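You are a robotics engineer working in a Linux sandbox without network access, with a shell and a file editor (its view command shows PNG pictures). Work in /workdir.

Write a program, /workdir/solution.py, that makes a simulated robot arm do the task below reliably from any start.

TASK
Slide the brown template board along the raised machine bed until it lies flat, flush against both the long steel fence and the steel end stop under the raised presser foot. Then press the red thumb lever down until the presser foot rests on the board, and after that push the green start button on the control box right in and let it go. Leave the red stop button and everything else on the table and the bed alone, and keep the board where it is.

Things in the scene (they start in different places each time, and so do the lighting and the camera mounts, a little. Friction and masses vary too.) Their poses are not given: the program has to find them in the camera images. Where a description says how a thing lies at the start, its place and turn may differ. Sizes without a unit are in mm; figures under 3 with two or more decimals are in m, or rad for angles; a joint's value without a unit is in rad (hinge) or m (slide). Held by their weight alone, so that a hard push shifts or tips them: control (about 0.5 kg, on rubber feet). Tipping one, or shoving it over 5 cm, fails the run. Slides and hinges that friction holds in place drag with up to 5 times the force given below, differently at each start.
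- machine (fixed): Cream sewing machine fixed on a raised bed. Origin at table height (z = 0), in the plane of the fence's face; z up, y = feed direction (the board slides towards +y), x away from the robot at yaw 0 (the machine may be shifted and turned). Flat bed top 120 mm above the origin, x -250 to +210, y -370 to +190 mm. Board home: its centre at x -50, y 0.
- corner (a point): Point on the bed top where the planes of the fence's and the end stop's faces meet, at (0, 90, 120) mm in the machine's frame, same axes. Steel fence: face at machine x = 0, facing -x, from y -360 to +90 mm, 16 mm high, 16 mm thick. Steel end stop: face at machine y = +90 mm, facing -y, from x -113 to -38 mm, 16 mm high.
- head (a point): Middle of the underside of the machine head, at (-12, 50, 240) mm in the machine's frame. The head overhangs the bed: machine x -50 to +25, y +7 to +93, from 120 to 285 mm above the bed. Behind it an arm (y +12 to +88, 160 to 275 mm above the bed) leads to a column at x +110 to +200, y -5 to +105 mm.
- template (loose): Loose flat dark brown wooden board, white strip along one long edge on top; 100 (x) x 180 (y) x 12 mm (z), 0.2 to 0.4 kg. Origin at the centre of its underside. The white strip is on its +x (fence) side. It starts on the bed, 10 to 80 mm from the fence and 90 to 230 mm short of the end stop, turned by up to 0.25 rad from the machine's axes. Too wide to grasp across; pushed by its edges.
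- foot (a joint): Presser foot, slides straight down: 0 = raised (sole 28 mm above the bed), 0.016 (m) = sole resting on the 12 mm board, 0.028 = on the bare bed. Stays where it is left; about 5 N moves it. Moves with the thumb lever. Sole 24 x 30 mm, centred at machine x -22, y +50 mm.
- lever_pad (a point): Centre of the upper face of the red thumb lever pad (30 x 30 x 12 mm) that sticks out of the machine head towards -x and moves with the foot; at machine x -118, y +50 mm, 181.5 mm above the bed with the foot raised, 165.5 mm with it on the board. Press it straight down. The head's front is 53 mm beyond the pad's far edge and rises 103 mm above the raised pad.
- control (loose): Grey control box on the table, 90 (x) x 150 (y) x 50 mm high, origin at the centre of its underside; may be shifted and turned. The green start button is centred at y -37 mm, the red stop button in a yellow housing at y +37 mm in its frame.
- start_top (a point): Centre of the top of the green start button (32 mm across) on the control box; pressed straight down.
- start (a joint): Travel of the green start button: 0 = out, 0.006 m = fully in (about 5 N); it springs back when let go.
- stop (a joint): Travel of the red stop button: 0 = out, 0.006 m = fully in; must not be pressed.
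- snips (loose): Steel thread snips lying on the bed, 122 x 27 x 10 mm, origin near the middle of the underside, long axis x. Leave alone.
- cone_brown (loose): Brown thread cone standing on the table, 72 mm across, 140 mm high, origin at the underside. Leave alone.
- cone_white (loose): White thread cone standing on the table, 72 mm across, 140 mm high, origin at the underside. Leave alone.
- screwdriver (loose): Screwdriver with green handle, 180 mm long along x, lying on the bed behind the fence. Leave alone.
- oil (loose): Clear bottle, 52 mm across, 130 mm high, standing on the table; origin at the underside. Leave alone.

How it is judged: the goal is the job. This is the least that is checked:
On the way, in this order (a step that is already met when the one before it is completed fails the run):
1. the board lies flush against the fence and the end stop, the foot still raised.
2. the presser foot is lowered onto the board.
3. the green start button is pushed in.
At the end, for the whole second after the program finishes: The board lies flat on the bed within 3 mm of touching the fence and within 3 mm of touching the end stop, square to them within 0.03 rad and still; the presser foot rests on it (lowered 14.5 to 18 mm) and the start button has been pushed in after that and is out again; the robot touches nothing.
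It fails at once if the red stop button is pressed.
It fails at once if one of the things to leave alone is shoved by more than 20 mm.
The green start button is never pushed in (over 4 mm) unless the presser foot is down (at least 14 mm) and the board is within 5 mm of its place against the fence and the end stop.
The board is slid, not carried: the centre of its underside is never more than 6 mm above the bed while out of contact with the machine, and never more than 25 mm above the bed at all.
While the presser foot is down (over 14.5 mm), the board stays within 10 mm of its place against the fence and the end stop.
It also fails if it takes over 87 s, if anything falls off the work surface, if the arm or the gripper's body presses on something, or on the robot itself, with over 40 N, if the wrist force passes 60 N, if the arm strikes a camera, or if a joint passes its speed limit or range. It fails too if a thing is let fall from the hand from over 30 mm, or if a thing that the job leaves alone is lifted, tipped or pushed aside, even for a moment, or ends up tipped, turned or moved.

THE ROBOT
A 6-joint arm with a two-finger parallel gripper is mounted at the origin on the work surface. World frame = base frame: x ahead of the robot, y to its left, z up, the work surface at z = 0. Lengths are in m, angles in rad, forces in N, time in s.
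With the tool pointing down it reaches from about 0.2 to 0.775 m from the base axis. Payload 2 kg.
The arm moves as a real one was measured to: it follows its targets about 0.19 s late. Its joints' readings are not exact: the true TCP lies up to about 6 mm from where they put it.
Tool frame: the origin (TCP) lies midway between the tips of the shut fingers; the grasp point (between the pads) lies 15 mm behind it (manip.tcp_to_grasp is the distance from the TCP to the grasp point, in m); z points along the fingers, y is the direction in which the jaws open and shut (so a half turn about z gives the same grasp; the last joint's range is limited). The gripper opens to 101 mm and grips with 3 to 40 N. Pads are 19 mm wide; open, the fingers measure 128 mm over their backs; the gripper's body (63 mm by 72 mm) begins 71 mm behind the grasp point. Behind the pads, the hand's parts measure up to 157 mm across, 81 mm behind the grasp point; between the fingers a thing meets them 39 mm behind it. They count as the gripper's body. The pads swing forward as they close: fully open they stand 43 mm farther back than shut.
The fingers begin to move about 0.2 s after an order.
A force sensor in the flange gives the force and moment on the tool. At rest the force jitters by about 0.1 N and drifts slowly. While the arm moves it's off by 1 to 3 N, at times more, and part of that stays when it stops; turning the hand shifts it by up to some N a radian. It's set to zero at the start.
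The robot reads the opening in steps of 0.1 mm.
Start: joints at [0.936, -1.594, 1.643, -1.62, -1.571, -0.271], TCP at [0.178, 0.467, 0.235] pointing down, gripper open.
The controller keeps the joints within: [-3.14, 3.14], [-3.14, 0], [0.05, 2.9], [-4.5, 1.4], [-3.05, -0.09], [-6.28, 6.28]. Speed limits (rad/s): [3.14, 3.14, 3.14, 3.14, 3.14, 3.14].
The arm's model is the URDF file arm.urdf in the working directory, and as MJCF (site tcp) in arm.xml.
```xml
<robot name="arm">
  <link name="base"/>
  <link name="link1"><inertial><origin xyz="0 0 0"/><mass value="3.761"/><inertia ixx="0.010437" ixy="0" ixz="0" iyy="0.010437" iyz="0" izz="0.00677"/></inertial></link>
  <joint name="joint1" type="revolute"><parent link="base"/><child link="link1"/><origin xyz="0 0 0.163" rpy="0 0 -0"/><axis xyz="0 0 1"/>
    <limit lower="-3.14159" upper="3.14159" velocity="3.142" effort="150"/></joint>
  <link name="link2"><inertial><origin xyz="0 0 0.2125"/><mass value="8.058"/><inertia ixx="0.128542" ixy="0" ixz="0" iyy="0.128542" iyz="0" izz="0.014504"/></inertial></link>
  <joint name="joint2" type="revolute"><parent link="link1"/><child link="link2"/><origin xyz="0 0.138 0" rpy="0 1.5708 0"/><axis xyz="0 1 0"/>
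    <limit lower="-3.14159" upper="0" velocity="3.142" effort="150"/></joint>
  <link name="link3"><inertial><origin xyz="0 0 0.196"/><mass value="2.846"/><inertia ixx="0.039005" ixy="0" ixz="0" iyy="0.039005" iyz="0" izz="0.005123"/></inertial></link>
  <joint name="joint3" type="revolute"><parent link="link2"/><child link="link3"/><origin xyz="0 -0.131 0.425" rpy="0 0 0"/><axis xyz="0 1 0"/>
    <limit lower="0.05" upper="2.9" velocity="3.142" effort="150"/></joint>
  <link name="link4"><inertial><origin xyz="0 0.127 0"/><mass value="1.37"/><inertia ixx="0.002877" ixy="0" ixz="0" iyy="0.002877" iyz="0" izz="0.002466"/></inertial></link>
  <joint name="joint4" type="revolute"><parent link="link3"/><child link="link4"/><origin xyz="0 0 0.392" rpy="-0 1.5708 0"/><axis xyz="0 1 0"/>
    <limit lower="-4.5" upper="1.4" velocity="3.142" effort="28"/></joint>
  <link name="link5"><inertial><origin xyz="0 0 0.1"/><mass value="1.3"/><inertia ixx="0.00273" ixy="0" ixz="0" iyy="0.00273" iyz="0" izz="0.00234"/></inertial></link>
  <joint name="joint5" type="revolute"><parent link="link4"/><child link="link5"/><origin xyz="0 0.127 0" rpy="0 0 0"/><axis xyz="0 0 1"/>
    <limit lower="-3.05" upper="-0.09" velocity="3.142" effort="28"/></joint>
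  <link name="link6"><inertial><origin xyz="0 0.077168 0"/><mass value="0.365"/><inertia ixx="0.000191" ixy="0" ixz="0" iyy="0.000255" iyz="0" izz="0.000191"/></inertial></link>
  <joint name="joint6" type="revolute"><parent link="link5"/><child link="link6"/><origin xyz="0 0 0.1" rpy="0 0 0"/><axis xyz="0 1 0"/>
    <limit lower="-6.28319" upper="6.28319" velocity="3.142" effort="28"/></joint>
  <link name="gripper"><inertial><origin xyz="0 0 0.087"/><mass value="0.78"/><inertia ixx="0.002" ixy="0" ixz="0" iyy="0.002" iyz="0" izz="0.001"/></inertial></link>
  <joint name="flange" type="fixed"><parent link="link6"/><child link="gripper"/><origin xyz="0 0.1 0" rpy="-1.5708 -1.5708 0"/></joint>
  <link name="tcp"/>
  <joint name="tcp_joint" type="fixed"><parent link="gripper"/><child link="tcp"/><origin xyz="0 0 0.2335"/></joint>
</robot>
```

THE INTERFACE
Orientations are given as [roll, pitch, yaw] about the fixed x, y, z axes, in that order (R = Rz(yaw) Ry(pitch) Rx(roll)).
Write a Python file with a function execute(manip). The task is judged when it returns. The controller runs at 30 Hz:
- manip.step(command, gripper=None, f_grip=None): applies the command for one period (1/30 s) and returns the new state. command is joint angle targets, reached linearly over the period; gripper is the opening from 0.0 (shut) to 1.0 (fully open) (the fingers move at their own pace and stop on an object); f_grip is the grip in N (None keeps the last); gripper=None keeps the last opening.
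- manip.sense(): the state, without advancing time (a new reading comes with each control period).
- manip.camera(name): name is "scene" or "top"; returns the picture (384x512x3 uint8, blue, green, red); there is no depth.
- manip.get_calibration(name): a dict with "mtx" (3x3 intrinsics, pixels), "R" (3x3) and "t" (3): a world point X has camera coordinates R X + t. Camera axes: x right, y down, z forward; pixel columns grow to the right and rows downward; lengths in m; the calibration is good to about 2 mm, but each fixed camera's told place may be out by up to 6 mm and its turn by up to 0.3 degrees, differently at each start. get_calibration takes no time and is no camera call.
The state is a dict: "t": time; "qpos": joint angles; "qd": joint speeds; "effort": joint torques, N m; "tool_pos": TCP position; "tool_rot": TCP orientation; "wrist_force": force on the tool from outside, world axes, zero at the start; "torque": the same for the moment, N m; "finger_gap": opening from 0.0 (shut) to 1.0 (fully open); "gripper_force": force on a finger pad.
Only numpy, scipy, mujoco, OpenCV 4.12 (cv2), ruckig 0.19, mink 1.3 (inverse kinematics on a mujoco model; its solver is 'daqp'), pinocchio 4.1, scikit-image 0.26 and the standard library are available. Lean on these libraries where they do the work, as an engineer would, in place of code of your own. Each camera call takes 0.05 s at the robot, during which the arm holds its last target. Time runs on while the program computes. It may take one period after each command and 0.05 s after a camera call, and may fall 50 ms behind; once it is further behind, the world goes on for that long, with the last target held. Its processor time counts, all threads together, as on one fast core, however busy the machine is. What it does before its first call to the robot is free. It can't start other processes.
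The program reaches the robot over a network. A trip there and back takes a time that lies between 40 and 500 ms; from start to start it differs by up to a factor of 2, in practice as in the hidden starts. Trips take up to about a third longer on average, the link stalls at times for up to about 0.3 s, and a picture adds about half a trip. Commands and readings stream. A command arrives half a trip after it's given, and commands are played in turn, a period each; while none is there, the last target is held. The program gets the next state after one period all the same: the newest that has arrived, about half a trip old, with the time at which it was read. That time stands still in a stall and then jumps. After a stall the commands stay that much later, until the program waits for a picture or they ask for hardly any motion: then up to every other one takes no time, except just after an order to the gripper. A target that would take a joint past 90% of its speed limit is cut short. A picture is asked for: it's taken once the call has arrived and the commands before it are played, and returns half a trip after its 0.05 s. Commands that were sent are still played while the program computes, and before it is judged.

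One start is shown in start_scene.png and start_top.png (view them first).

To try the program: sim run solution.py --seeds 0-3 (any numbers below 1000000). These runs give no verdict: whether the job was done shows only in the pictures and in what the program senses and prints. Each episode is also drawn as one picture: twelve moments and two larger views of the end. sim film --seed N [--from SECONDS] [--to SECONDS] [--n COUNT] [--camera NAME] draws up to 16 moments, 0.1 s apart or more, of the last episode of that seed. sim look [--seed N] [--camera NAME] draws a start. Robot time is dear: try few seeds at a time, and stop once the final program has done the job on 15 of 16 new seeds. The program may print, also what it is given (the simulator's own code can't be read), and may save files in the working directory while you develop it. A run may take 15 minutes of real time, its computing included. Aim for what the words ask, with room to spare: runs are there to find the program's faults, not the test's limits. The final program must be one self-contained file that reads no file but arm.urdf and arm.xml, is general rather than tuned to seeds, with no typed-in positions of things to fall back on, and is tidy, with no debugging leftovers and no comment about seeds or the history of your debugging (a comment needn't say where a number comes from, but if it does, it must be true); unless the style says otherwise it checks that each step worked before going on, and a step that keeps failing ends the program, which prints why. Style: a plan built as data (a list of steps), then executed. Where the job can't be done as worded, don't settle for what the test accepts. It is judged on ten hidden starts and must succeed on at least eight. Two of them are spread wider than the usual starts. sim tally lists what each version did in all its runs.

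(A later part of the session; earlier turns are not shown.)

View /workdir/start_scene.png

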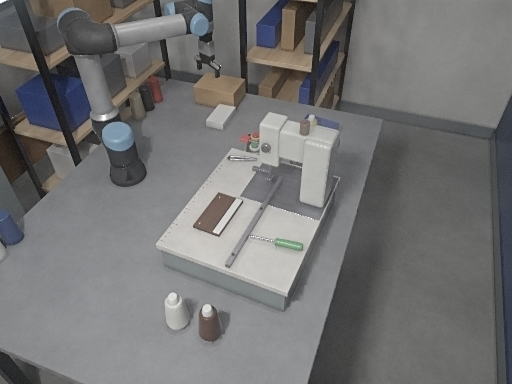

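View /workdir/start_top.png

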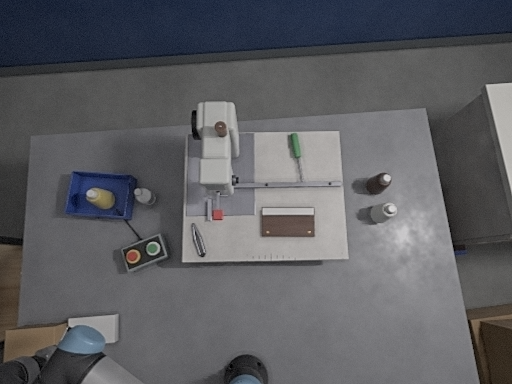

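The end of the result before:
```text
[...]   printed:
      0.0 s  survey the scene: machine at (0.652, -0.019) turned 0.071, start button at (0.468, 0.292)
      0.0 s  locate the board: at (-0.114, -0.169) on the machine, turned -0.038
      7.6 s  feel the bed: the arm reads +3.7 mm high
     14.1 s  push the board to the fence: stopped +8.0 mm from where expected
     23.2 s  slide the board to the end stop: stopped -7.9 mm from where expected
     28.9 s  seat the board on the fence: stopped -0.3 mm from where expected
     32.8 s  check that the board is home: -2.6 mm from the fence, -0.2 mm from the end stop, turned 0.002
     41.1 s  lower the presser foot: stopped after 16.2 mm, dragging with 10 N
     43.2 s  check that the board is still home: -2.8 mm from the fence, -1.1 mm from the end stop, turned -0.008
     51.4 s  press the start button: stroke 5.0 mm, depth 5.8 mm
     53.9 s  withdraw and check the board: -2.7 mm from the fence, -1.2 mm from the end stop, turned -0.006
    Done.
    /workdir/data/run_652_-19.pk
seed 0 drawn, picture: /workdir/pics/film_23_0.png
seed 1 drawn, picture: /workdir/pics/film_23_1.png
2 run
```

View /workdir/pics/film_23_1.png

```bash
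cd /workdir; python -c "import matplotlib" ; cat > pl.py <<'E'
import pickle,sys,numpy as np
x,y,yaw,L=pickle.load(open(sys.argv[1],'rb'))
R=np.array([[np.cos(yaw),np.sin(yaw),0],[-np.sin(yaw),np.cos(yaw),0],[0,0,1]])
np.set_printoptions(suppress=True,precision=1,linewidth=200)
t0,t1,n=map(float,sys.argv[2:5])
for i,(tag,t,s) in enumerate(L):
    if t0<=s['t']<=t1 and i%int(n)==0: print(tag,round(s['t'],2),1000*R@(t[:3]-[x,y,0]),1000*R@(s['tool_pos']-[x,y,0]),R@(s['wrist_force']-s['zero']),round(s['finger_gap'],2))
E
python pl.py data/run_652_-19.pk 17 29 5;  python pl.py data/run_652_-19.pk 35.5 41.2 4; python pl.py data/run_652_-19.pk 47 51 2
```

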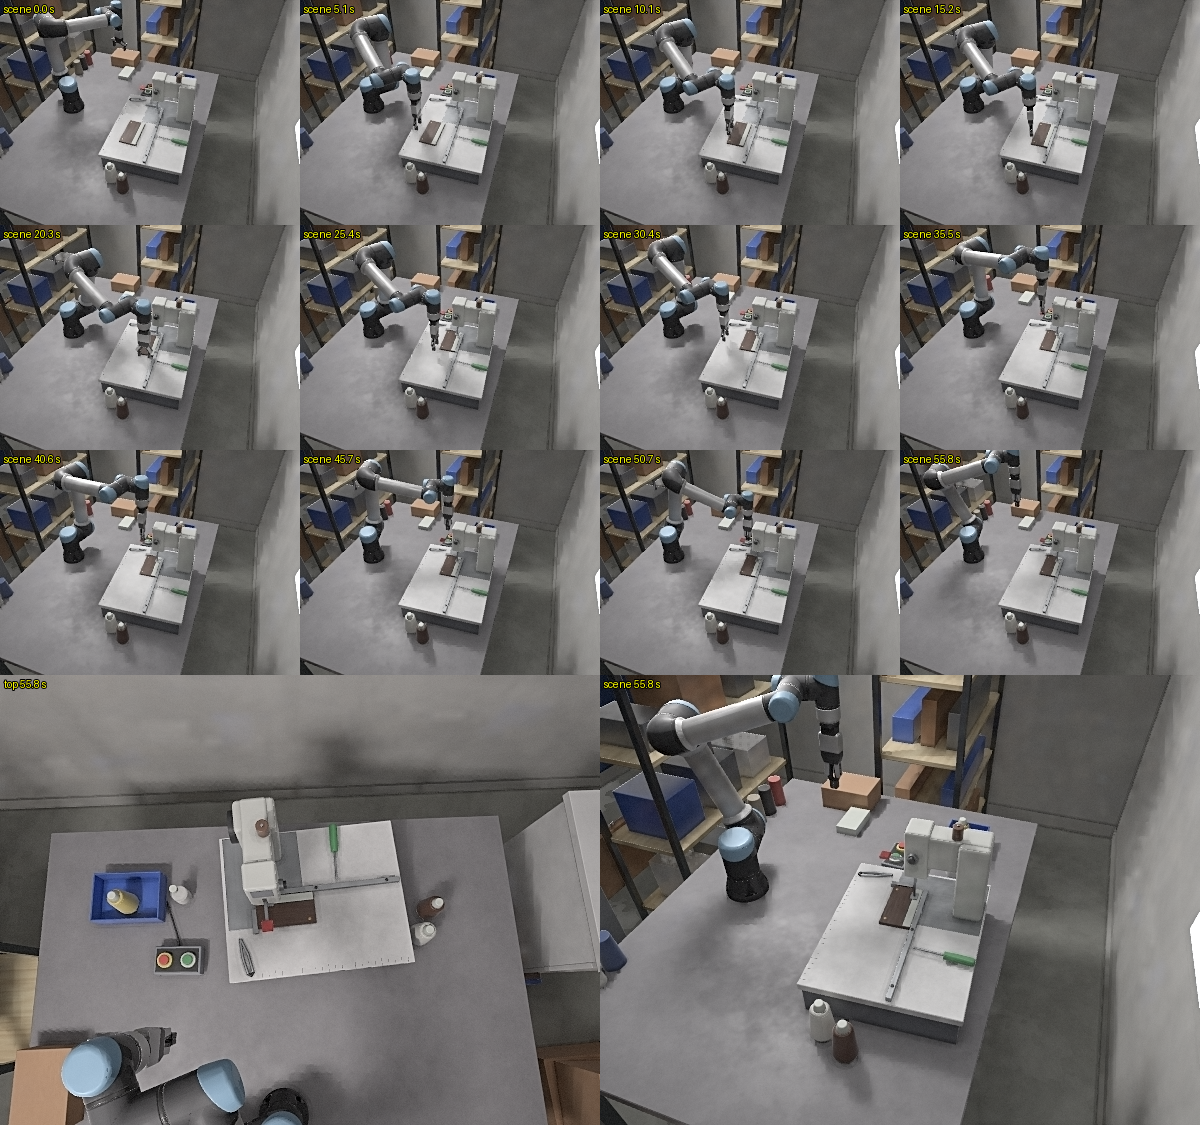

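```text
push_board.move 17.01 [ -46.  -290.2  123.9] [ -46.2 -290.2  135.8] [5.1 1.  0.2] 0.45
push_board.settle 17.18 [ -46.  -290.2  121.3] [ -46.  -290.3  128. ] [ 5.7  2.  -0.3] 0.45
push_board.settle 17.34 [ -46.  -290.2  121.3] [ -46.  -290.2  122.8] [ 5.2  0.9 -1.5] 0.45
push_board.tare 17.51 [ -46.  -290.2  121.3] [ -46.  -290.2  121.6] [ 5.4  1.2 -0.6] 0.45
push_board.move 17.68 [ -46.  -288.9  121.3] [ -46.  -290.3  121.4] [-0.3 -0.1  0.1] 0.45
push_board.move 17.84 [ -46.  -279.4  121.3] [ -46.  -289.5  121.2] [0.2 0.2 0.4] 0.45
push_board.move 18.01 [ -46.  -269.4  121.3] [ -46.  -283.5  121.3] [-0.4 -0.1 -0.2] 0.45
push_board.move 18.18 [ -46.  -259.4  121.3] [ -46.  -274.4  121.3] [-0.6 -1.1  0.2] 0.45
push_board.move 18.34 [ -46.  -249.3  121.3] [ -46.  -264.5  121.3] [-0.1 -0.7  0.2] 0.45
push_board.move 18.51 [ -46.  -239.3  121.3] [ -46.  -254.5  121.3] [-1.2 -0.8 -0.6] 0.45
push_board.move 18.68 [ -46.  -229.3  121.3] [ -46.1 -244.5  121.2] [-0.2 -1.8 -0.7] 0.45
push_board.move 18.84 [ -46.  -219.3  121.3] [ -46.1 -234.4  121.2] [-1.  -1.  -0.4] 0.45
push_board.move 19.01 [ -46.  -209.2  121.3] [ -46.1 -224.4  121.2] [-1.2 -1.4 -0.9] 0.45
push_board.move 19.18 [ -46.  -199.2  121.3] [ -46.1 -214.4  121.2] [-1.3 -1.6 -0.3] 0.45
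push_board.move 19.34 [ -46.  -189.2  121.3] [ -46.1 -204.4  121.3] [-0.7 -0.9 -1. ] 0.45
push_board.move 19.51 [ -46.  -179.2  121.3] [ -46.1 -194.4  121.2] [-0.7 -0.9 -0.6] 0.45
push_board.move 19.68 [ -46.  -169.1  121.3] [ -46.1 -184.3  121.3] [-2.2 -1.6  0. ] 0.45
push_board.move 19.84 [ -46.  -159.1  121.3] [ -46.1 -174.3  121.2] [-0.8 -1.7 -0.7] 0.45
push_board.move 20.01 [ -46.  -149.1  121.3] [ -46.1 -164.3  121.2] [-1.1 -1.2 -1. ] 0.45
push_board.move 20.18 [ -46.  -139.1  121.3] [ -46.1 -154.2  121.2] [-1.2 -0.9  0.1] 0.45
push_board.move 20.34 [ -46.  -129.   121.3] [ -46.1 -144.2  121.2] [-0.9 -0.8 -0.8] 0.45
push_board.move 20.51 [ -46.  -119.3  121.3] [ -46.1 -134.2  121.3] [-0.6 -1.1 -0.1] 0.45
push_board.settle 20.68 [ -46.  -117.5  121.3] [ -46.1 -124.4  121.2] [-1.3 -1.3  0. ] 0.45
push_board.settle 20.84 [ -46.  -117.5  121.3] [ -46.1 -119.1  121.2] [-1.  -1.3 -0.7] 0.45
push_board.creep 21.01 [ -46.  -117.3  121.3] [ -46.1 -117.9  121.2] [-0.8 -1.  -0.7] 0.45
push_board.creep 21.18 [ -46.  -116.1  121.3] [ -46.1 -117.6  121.2] [-0.3 -1.4 -0.9] 0.45
push_board.creep 21.34 [ -46.  -114.9  121.3] [ -46.1 -116.7  121.2] [-0.9 -1.1 -0.6] 0.45
push_board.creep 21.51 [ -46.  -113.8  121.3] [ -46.1 -115.7  121.2] [-1.1 -1.1 -0.5] 0.45
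push_board.creep 21.68 [ -46.  -112.6  121.3] [ -46.1 -114.5  121.2] [-1.  -1.3 -0.2] 0.45
push_board.creep 21.84 [ -46.  -111.4  121.3] [ -46.1 -113.3  121.3] [-0.8 -0.7 -0. ] 0.45
push_board.creep 22.01 [ -46.  -110.3  121.3] [ -46.1 -112.1  121.3] [-1.  -1.2 -0.9] 0.45
push_board.creep 22.18 [ -46.  -109.1  121.3] [ -46.1 -111.   121.2] [-1.  -1.  -0.8] 0.45
push_board.creep 22.34 [ -46.  -107.9  121.3] [ -46.1 -109.8  121.2] [-0.9 -1.2 -0.2] 0.45
push_board.creep 22.51 [ -46.  -106.8  121.3] [ -46.1 -108.6  121.2] [-1.1 -1.3 -0.1] 0.45
push_board.creep 22.68 [ -46.  -105.6  121.3] [ -46.1 -107.7  121.3] [-1.  -3.6 -0.7] 0.45
push_board.creep 22.84 [ -46.  -104.4  121.3] [ -46.1 -107.4  121.4] [-0.5 -9.6 -1.1] 0.45
push_board.move 23.01 [ -46.1 -110.2  121.4] [ -46.2 -107.4  121.5] [ -0.5 -11.1  -1. ] 0.45
push_board.move 23.18 [ -46.1 -115.4  121.4] [ -46.2 -108.5  121.3] [0.3 0.6 0.2] 0.45
push_board.move 23.34 [ -46.1 -115.4  124.5] [ -46.1 -113.2  121.4] [-0.9 -0.1  0.1] 0.45
push_board.move 23.51 [ -46.1 -115.4  139.4] [ -46.2 -115.   122.9] [ 0.1  0.  -0.6] 0.45
push_board.move 23.68 [ -46.1 -115.4  143.3] [ -46.1 -115.3  132.9] [-0.2 -0.3  0.1] 0.45
push_board.move 23.84 [ -47.5 -115.4  143.3] [ -46.  -115.4  140.9] [ 0.3 -0.8  0.3] 0.45
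push_board.move 24.01 [ -54.9 -115.4  143.3] [ -46.8 -115.4  142.8] [ 0.1  0.6 -0. ] 0.45
push_board.move 24.18 [ -67.4 -115.4  143.3] [ -51.6 -115.4  143.2] [-0.1 -0.2  1.3] 0.45
push_board.move 24.34 [ -80.2 -115.4  143.3] [ -61.7 -115.4  143.3] [-0.3 -3.2  0.1] 0.45
push_board.move 24.51 [ -93.1 -115.4  143.3] [ -73.9 -115.4  143.3] [-0.7 -1.9 -0.6] 0.45
push_board.move 24.68 [-105.4 -115.4  143.3] [ -86.7 -115.5  143.3] [-3.2 -1.1 -0.6] 0.45
push_board.move 24.84 [-112.4 -115.4  143.3] [ -99.2 -115.5  143.4] [-4.7 -1.7 -0.1] 0.45
push_board.move 25.01 [-113.5 -115.4  143.3] [-108.5 -115.4  143.4] [-4.3 -2.1 -0.1] 0.45
push_board.move 25.18 [-113.5 -109.2  143.3] [-112.4 -115.4  143.4] [-4.8 -1.2  0.8] 0.45
push_board.move 25.34 [-113.5  -79.6  143.3] [-113.3 -112.1  143.2] [-5.7 -2.1 -0.2] 0.45
push_board.move 25.51 [-113.5  -52.1  143.3] [-113.3  -92.6  143.2] [-5.3 -1.7 -1.1] 0.45
push_board.move 25.68 [-113.5  -47.9  143.3] [-113.2  -65.3  143.3] [-5.1 -0.9 -0.3] 0.45
push_board.move 25.84 [-113.5  -47.9  138.9] [-113.4  -51.7  143.4] [-5.1 -0.7 -0.1] 0.45
push_board.move 26.01 [-113.5  -47.9  130.6] [-113.4  -48.6  141.1] [-5.4 -1.6  0.5] 0.45
push_board.move 26.18 [-113.5  -47.9  122.5] [-113.4  -48.1  134.4] [-5.4 -0.7 -0.3] 0.45
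push_board.settle 26.34 [-113.5  -47.9  121.3] [-113.5  -47.9  126.6] [-5.1 -0.8 -0.5] 0.45
push_board.settle 26.51 [-113.5  -47.9  121.3] [-113.5  -47.9  122.4] [-6.  -1.2 -0.4] 0.45
push_board.tare 26.68 [-113.5  -47.9  121.3] [-113.5  -47.9  121.5] [-5.6 -1.6  0.3] 0.45
push_board.move 26.8 [-110.9  -47.9  121.3] [-113.5  -47.9  121.3] [-0.1 -0.3  0.3] 0.45
push_board.move 27.01 [-107.5  -47.9  121.3] [-112.8  -47.9  121.3] [-0.1  0.3 -0.2] 0.45
push_board.settle 27.18 [-107.5  -47.9  121.3] [-110.5  -47.9  121.3] [-0.  -0.  -0.1] 0.45
push_board.settle 27.34 [-107.5  -47.9  121.3] [-108.2  -47.9  121.3] [ 0.2  0.4 -0.3] 0.45
push_board.creep 27.51 [-106.6  -47.9  121.3] [-107.6  -47.9  121.3] [-0.1  0.3 -0.4] 0.45
push_board.creep 27.68 [-105.4  -47.9  121.3] [-107.   -47.9  121.3] [-0.   0.  -0.2] 0.45
push_board.creep 27.84 [-104.2  -47.9  121.3] [-106.   -47.9  121.3] [-0.1  0.6 -0. ] 0.45
push_board.creep 28.01 [-103.1  -47.9  121.3] [-104.8  -47.9  121.3] [0.2 0.5 0.1] 0.45
push_board.creep 28.18 [-101.9  -47.9  121.3] [-103.7  -47.9  121.3] [ 0.3  0.2 -0.3] 0.45
push_board.creep 28.34 [-100.7  -47.9  121.3] [-102.5  -47.9  121.3] [ 0.7 -0.  -0.3] 0.45
push_board.creep 28.51 [-99.6 -47.9 121.3] [-101.9  -47.9  121.2] [-7.4 -0.2  4.5] 0.45
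push_board.move 28.68 [-103.1  -47.9  121.2] [-101.6  -47.9  121.2] [-17.    0.4   9.7] 0.45
push_board.move 28.84 [-109.6  -47.9  121.2] [-102.3  -48.   121.3] [ 0.6  0.2 -0.2] 0.45
press_lever.creep 35.6 [-110.3   42.1  309.3] [-110.3   42.1  310.5] [-0.1 -0.4 -0.1] -0.0
press_lever.creep 35.73 [-110.3   42.1  308.7] [-110.3   42.1  309.9] [-0.1 -0.3 -0.2] -0.0
press_lever.creep 35.87 [-110.3   42.1  308. ] [-110.3   42.1  309.2] [-0.3  0.2  0. ] -0.0
press_lever.creep 36.0 [-110.3   42.1  307.3] [-110.3   42.1  308.5] [-0.2 -0.3  0. ] -0.0
press_lever.creep 36.13 [-110.3   42.1  306.7] [-110.3   42.1  307.9] [-0.1 -0.3 -0.1] -0.0
press_lever.creep 36.27 [-110.3   42.1  306. ] [-110.3   42.1  307.2] [-0.4 -0.  -0.1] -0.0
press_lever.creep 36.4 [-110.3   42.1  305.3] [-110.3   42.1  306.6] [-0.1 -0.5 -0.1] -0.0
press_lever.creep 36.53 [-110.3   42.1  304.7] [-110.3   42.1  305.9] [ 0.  -0.3 -0.7] -0.0
press_lever.creep 36.67 [-110.3   42.1  304. ] [-110.3   42.1  305.4] [-1.2 -0.3  3.8] 0.0
press_lever.creep 36.8 [-110.3   42.1  303.3] [-110.3   42.1  305.3] [-3.5 -0.  10. ] 0.0
press_lever.creep 36.93 [-110.3   42.1  302.7] [-110.3   42.   304.8] [-3.3  0.  10.5] 0.0
press_lever.creep 37.07 [-110.3   42.1  302. ] [-110.3   42.1  304.1] [-3.2 -0.1 10.7] 0.0
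press_lever.creep 37.2 [-110.3   42.1  301.3] [-110.2   42.1  303.4] [-2.8  0.  10. ] 0.0
press_lever.creep 37.33 [-110.3   42.1  300.7] [-110.3   42.1  302.8] [-3.1  0.2 10.1] 0.0
press_lever.creep 37.47 [-110.3   42.1  300. ] [-110.2   42.1  302.1] [-3.   0.1 10.3] 0.0
press_lever.creep 37.6 [-110.3   42.1  299.3] [-110.3   42.1  301.5] [-3.   0.3 10.2] 0.0
press_lever.creep 37.73 [-110.3   42.1  298.7] [-110.3   42.1  300.8] [-2.9  0.6 10.1] 0.0
press_lever.creep 37.87 [-110.3   42.1  298. ] [-110.2   42.1  300.1] [-3.3  0.3  9.9] 0.0
press_lever.creep 38.0 [-110.3   42.1  297.3] [-110.3   42.1  299.4] [-2.9  0.6 10.1] 0.0
press_lever.creep 38.13 [-110.3   42.1  296.7] [-110.2   42.1  298.8] [-2.7  0.4 10.1] 0.0
press_lever.creep 38.27 [-110.3   42.1  296. ] [-110.2   42.1  298.1] [-2.4  0.3 10.1] 0.0
press_lever.creep 38.4 [-110.3   42.1  295.3] [-110.2   42.   297.5] [-2.4 -0.6 10. ] 0.0
press_lever.creep 38.53 [-110.3   42.1  294.7] [-110.2   42.   296.8] [-2.5  0.  10.2] 0.0
press_lever.creep 38.67 [-110.3   42.1  294. ] [-110.2   42.1  296.1] [-2.5  0.4 10.4] 0.0
press_lever.creep 38.8 [-110.3   42.1  293.3] [-110.2   42.   295.5] [-2.3  0.2 10.8] 0.0
press_lever.creep 38.93 [-110.3   42.1  292.7] [-110.2   42.1  294.8] [-2.5  0.4 10.5] 0.0
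press_lever.creep 39.07 [-110.3   42.1  292. ] [-110.2   42.1  294.1] [-2.6  0.2 10.4] 0.0
press_lever.creep 39.2 [-110.3   42.1  291.3] [-110.2   42.   293.5] [-3.   0.5 10.6] 0.0
press_lever.creep 39.33 [-110.3   42.1  290.7] [-110.2   42.   292.8] [-2.7  0.7 10.5] 0.0
press_lever.creep 39.47 [-110.3   42.1  290.1] [-110.2   42.1  292.1] [-3.1  0.5 10.4] 0.0
press_lever.creep 39.6 [-110.3   42.1  289.7] [-110.2   42.   291.5] [-2.8  0.1 10.4] 0.0
press_lever.creep 39.73 [-110.3   42.1  289.3] [-110.2   42.   290.9] [-2.8  0.8 10.2] 0.0
press_lever.creep 39.85 [-110.3   42.1  288.9] [-110.2   42.1  290.5] [-3.   0.4  9.9] 0.0
press_lever.creep 40.0 [-110.3   42.1  288.7] [-110.2   42.   290.1] [-3.1  0.5  9.9] 0.0
press_lever.creep 40.13 [-110.3   42.1  288.3] [-110.2   42.   289.9] [-2.9  0.4 10.2] 0.0
press_lever.creep 40.27 [-110.3   42.1  287.9] [-110.2   42.   289.6] [-3.   0.3 10. ] 0.0
press_lever.creep 40.4 [-110.3   42.1  287.5] [-110.2   42.   289.3] [-3.2  0.3 10.4] 0.0
press_lever.creep 40.53 [-110.3   42.1  287.1] [-110.2   42.   289.2] [-5.   1.  15.6] 0.0
press_lever.move 40.67 [-110.2   42.   289.2] [-110.2   42.   289.1] [-6.4  1.2 19.9] 0.0
press_lever.move 40.8 [-110.2   42.   294.7] [-110.2   42.   289.1] [-6.2  1.2 19.3] 0.0
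press_lever.move 40.93 [-110.2   42.   306.1] [-110.3   42.1  289.8] [-0.  -0.4 -1. ] -0.0
press_lever.move 41.07 [-110.2   42.   309.1] [-110.2   42.   296.1] [ 0.7  0.2 -0.6] -0.0
check_board.move 41.2 [-110.2   42.   312.3] [-110.1   42.   304.2] [ 0.4 -0.6 -0.2] -0.0
press_start.creep 47.06 [-153.9  315.6   81.4] [-154.   315.6   82.4] [ 0.2  0.  -0.2] -0.0
press_start.creep 47.12 [-153.9  315.6   81.1] [-153.9  315.6   82.1] [ 0.1 -0.1 -0.2] -0.0
press_start.creep 47.19 [-153.9  315.6   80.9] [-153.9  315.6   81.8] [ 0.1 -0.  -0.3] -0.0
press_start.creep 47.26 [-153.9  315.6   80.6] [-154.   315.6   81.6] [ 0.1 -0.1 -0.4] -0.0
press_start.creep 47.33 [-153.9  315.6   80.3] [-153.9  315.6   81.3] [-0.2 -0.2 -0.5] -0.0
press_start.creep 47.39 [-153.9  315.6   80.1] [-153.9  315.5   81.1] [-0.2 -0.4 -0.8] -0.0
press_start.creep 47.46 [-153.9  315.6   79.8] [-153.9  315.6   80.8] [-0.  -0.5  0.1] -0.0
press_start.creep 47.52 [-153.9  315.6   79.5] [-153.9  315.6   80.5] [ 0.1 -0.3 -0.5] -0.0
press_start.creep 47.59 [-153.9  315.6   79.3] [-153.9  315.6   80.3] [ 0.  -0.8 -0.2] -0.0
press_start.creep 47.66 [-153.9  315.6   79. ] [-153.9  315.6   80. ] [ 0.2 -0.6 -0.3] -0.0
press_start.creep 47.73 [-153.9  315.6   78.7] [-154.   315.6   79.7] [ 0.3 -0.4 -0.1] -0.0
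press_start.creep 47.79 [-153.9  315.6   78.5] [-153.9  315.6   79.5] [ 0.4  0.1 -0.1] -0.0
press_start.creep 47.86 [-153.9  315.6   78.2] [-153.9  315.6   79.2] [ 0.4 -0.1 -0. ] -0.0
press_start.creep 47.92 [-153.9  315.6   77.9] [-153.9  315.6   78.9] [ 0.6 -0.1  0. ] -0.0
press_start.creep 47.99 [-153.9  315.6   77.7] [-153.9  315.6   78.6] [ 0.7 -0.  -0.2] -0.0
press_start.creep 48.06 [-153.9  315.6   77.4] [-153.9  315.6   78.4] [ 0.7 -0.2  0.3] -0.0
press_start.creep 48.12 [-153.9  315.6   77.1] [-154.   315.6   78.1] [ 0.6 -0.1  0. ] -0.0
press_start.creep 48.19 [-153.9  315.6   76.9] [-153.9  315.6   77.9] [ 1.1 -0.1 -0.1] -0.0
press_start.creep 48.26 [-153.9  315.6   76.6] [-153.9  315.6   77.6] [ 0.5 -0.1  0.3] -0.0
press_start.creep 48.33 [-153.9  315.6   76.3] [-153.9  315.6   77.3] [ 0.9 -0.1  0.1] -0.0
press_start.creep 48.39 [-153.9  315.6   76.1] [-153.9  315.6   77.1] [ 0.7  0.3 -0.2] -0.0
press_start.creep 48.46 [-153.9  315.6   75.8] [-153.9  315.6   76.8] [ 0.7 -0.  -0.1] -0.0
press_start.creep 48.52 [-153.9  315.6   75.5] [-153.9  315.6   76.5] [ 1.1 -0.3 -0.1] -0.0
press_start.creep 48.59 [-153.9  315.6   75.3] [-153.9  315.6   76.2] [ 0.6 -0.1  0.8] -0.0
press_start.creep 48.66 [-153.9  315.6   75. ] [-153.9  315.6   76.1] [-0.4 -0.   1.1] -0.0
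press_start.creep 48.73 [-153.9  315.6   74.7] [-153.9  315.6   75.8] [-0.1  0.   1.2] -0.0
press_start.creep 48.79 [-153.9  315.6   74.5] [-153.9  315.6   75.6] [ 0.  -0.3  1.5] -0.0
press_start.creep 48.86 [-153.9  315.6   74.2] [-153.9  315.6   75.3] [-0.  -0.3  1.5] -0.0
press_start.creep 48.92 [-153.9  315.6   73.9] [-153.9  315.6   75. ] [-0.1 -0.1  1.9] -0.0
press_start.creep 48.99 [-153.9  315.6   73.7] [-153.8  315.6   74.8] [-0.2 -0.5  2.1] -0.0
press_start.creep 49.06 [-153.9  315.6   73.5] [-153.8  315.6   74.5] [-0.1 -0.9  2.5] -0.0
press_start.creep 49.12 [-153.9  315.6   73.3] [-153.8  315.6   74.3] [-0.2 -0.8  2.5] -0.0
press_start.creep 49.19 [-153.9  315.6   73.1] [-153.9  315.6   74.1] [-0.1 -0.8  2.5] -0.0
press_start.creep 49.26 [-153.9  315.6   72.9] [-153.8  315.6   73.9] [-0.1 -0.3  2.5] -0.0
press_start.creep 49.33 [-153.9  315.6   72.7] [-153.8  315.6   73.7] [-0.2 -0.6  2.5] -0.0
press_start.creep 49.39 [-153.9  315.6   72.5] [-153.8  315.6   73.5] [-0.4 -1.   2.5] -0.0
press_start.creep 49.46 [-153.9  315.6   72.3] [-153.8  315.6   73.2] [-0.5 -1.   2.4] -0.0
press_start.creep 49.52 [-153.9  315.6   72.1] [-153.8  315.6   73.1] [-0.5 -1.1  2.6] -0.0
press_start.creep 49.59 [-153.9  315.6   71.9] [-153.8  315.6   72.9] [-0.6 -0.9  2.8] -0.0
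press_start.creep 49.66 [-153.9  315.6   71.7] [-153.8  315.6   72.7] [-0.8 -0.8  3.3] -0.0
press_start.creep 49.73 [-153.9  315.6   71.5] [-153.8  315.6   72.5] [-0.6 -1.1  3.2] -0.0
press_start.creep 49.79 [-153.9  315.6   71.3] [-153.8  315.6   72.3] [-0.8 -1.1  3.4] -0.0
press_start.creep 49.86 [-153.9  315.6   71.1] [-153.8  315.6   72.1] [-0.6 -1.4  4. ] -0.0
press_start.creep 49.92 [-153.9  315.6   70.9] [-153.8  315.6   71.9] [-0.9 -1.2  4. ] -0.0
press_start.creep 49.99 [-153.9  315.6   70.7] [-153.8  315.6   71.7] [-1.  -1.1  3.8] -0.0
press_start.creep 50.06 [-153.9  315.6   70.5] [-153.8  315.6   71.5] [-1.1 -1.2  4.1] -0.0
press_start.creep 50.12 [-153.9  315.6   70.3] [-153.8  315.6   71.3] [-1.2 -1.   4.2] -0.0
press_start.creep 50.19 [-153.9  315.6   70.1] [-153.8  315.6   71.1] [-1.3 -1.2  4.3] -0.0
press_start.creep 50.26 [-153.9  315.6   69.9] [-153.8  315.6   71. ] [-1.1 -1.1  4.6] -0.0
press_start.creep 50.33 [-153.9  315.6   69.7] [-153.8  315.6   70.8] [-1.6 -0.9  4.5] -0.0
press_start.creep 50.39 [-153.9  315.6   69.5] [-153.8  315.6   70.6] [-1.  -0.9  5.2] -0.0
press_start.creep 50.46 [-153.9  315.6   69.3] [-153.8  315.6   70.4] [-1.7 -0.8  5.1] -0.0
press_start.creep 50.52 [-153.9  315.6   69.1] [-153.8  315.6   70.2] [-1.4 -1.   5.5] -0.0
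press_start.creep 50.59 [-153.9  315.6   68.9] [-153.7  315.6   70. ] [-2.4 -1.7  8.4] -0.0
press_start.creep 50.66 [-153.9  315.6   68.7] [-153.7  315.6   69.9] [-3.3 -1.8 10.8] 0.0
press_start.relax 50.73 [-153.7  315.6   69.9] [-153.7  315.6   69.9] [-4.4 -2.4 13.4] 0.0
press_start.move 50.79 [-153.7  315.6   70.3] [-153.6  315.6   69.9] [-5.1 -2.6 15.4] 0.0
press_start.move 50.86 [-153.7  315.6   72.7] [-153.7  315.6   69.9] [-4.4 -2.2 12.2] 0.0
press_start.move 50.92 [-153.7  315.6   76. ] [-153.7  315.6   70.1] [-2.3 -1.3  5.9] -0.0
press_start.move 50.99 [-153.7  315.6   79.3] [-153.8  315.6   70.8] [-1.9 -0.6  4.7] -0.0
Traceback (most recent call last):
  File "<string>", line 1, in <module>
    import matplotlib
ModuleNotFoundError: No module named 'matplotlib'
```

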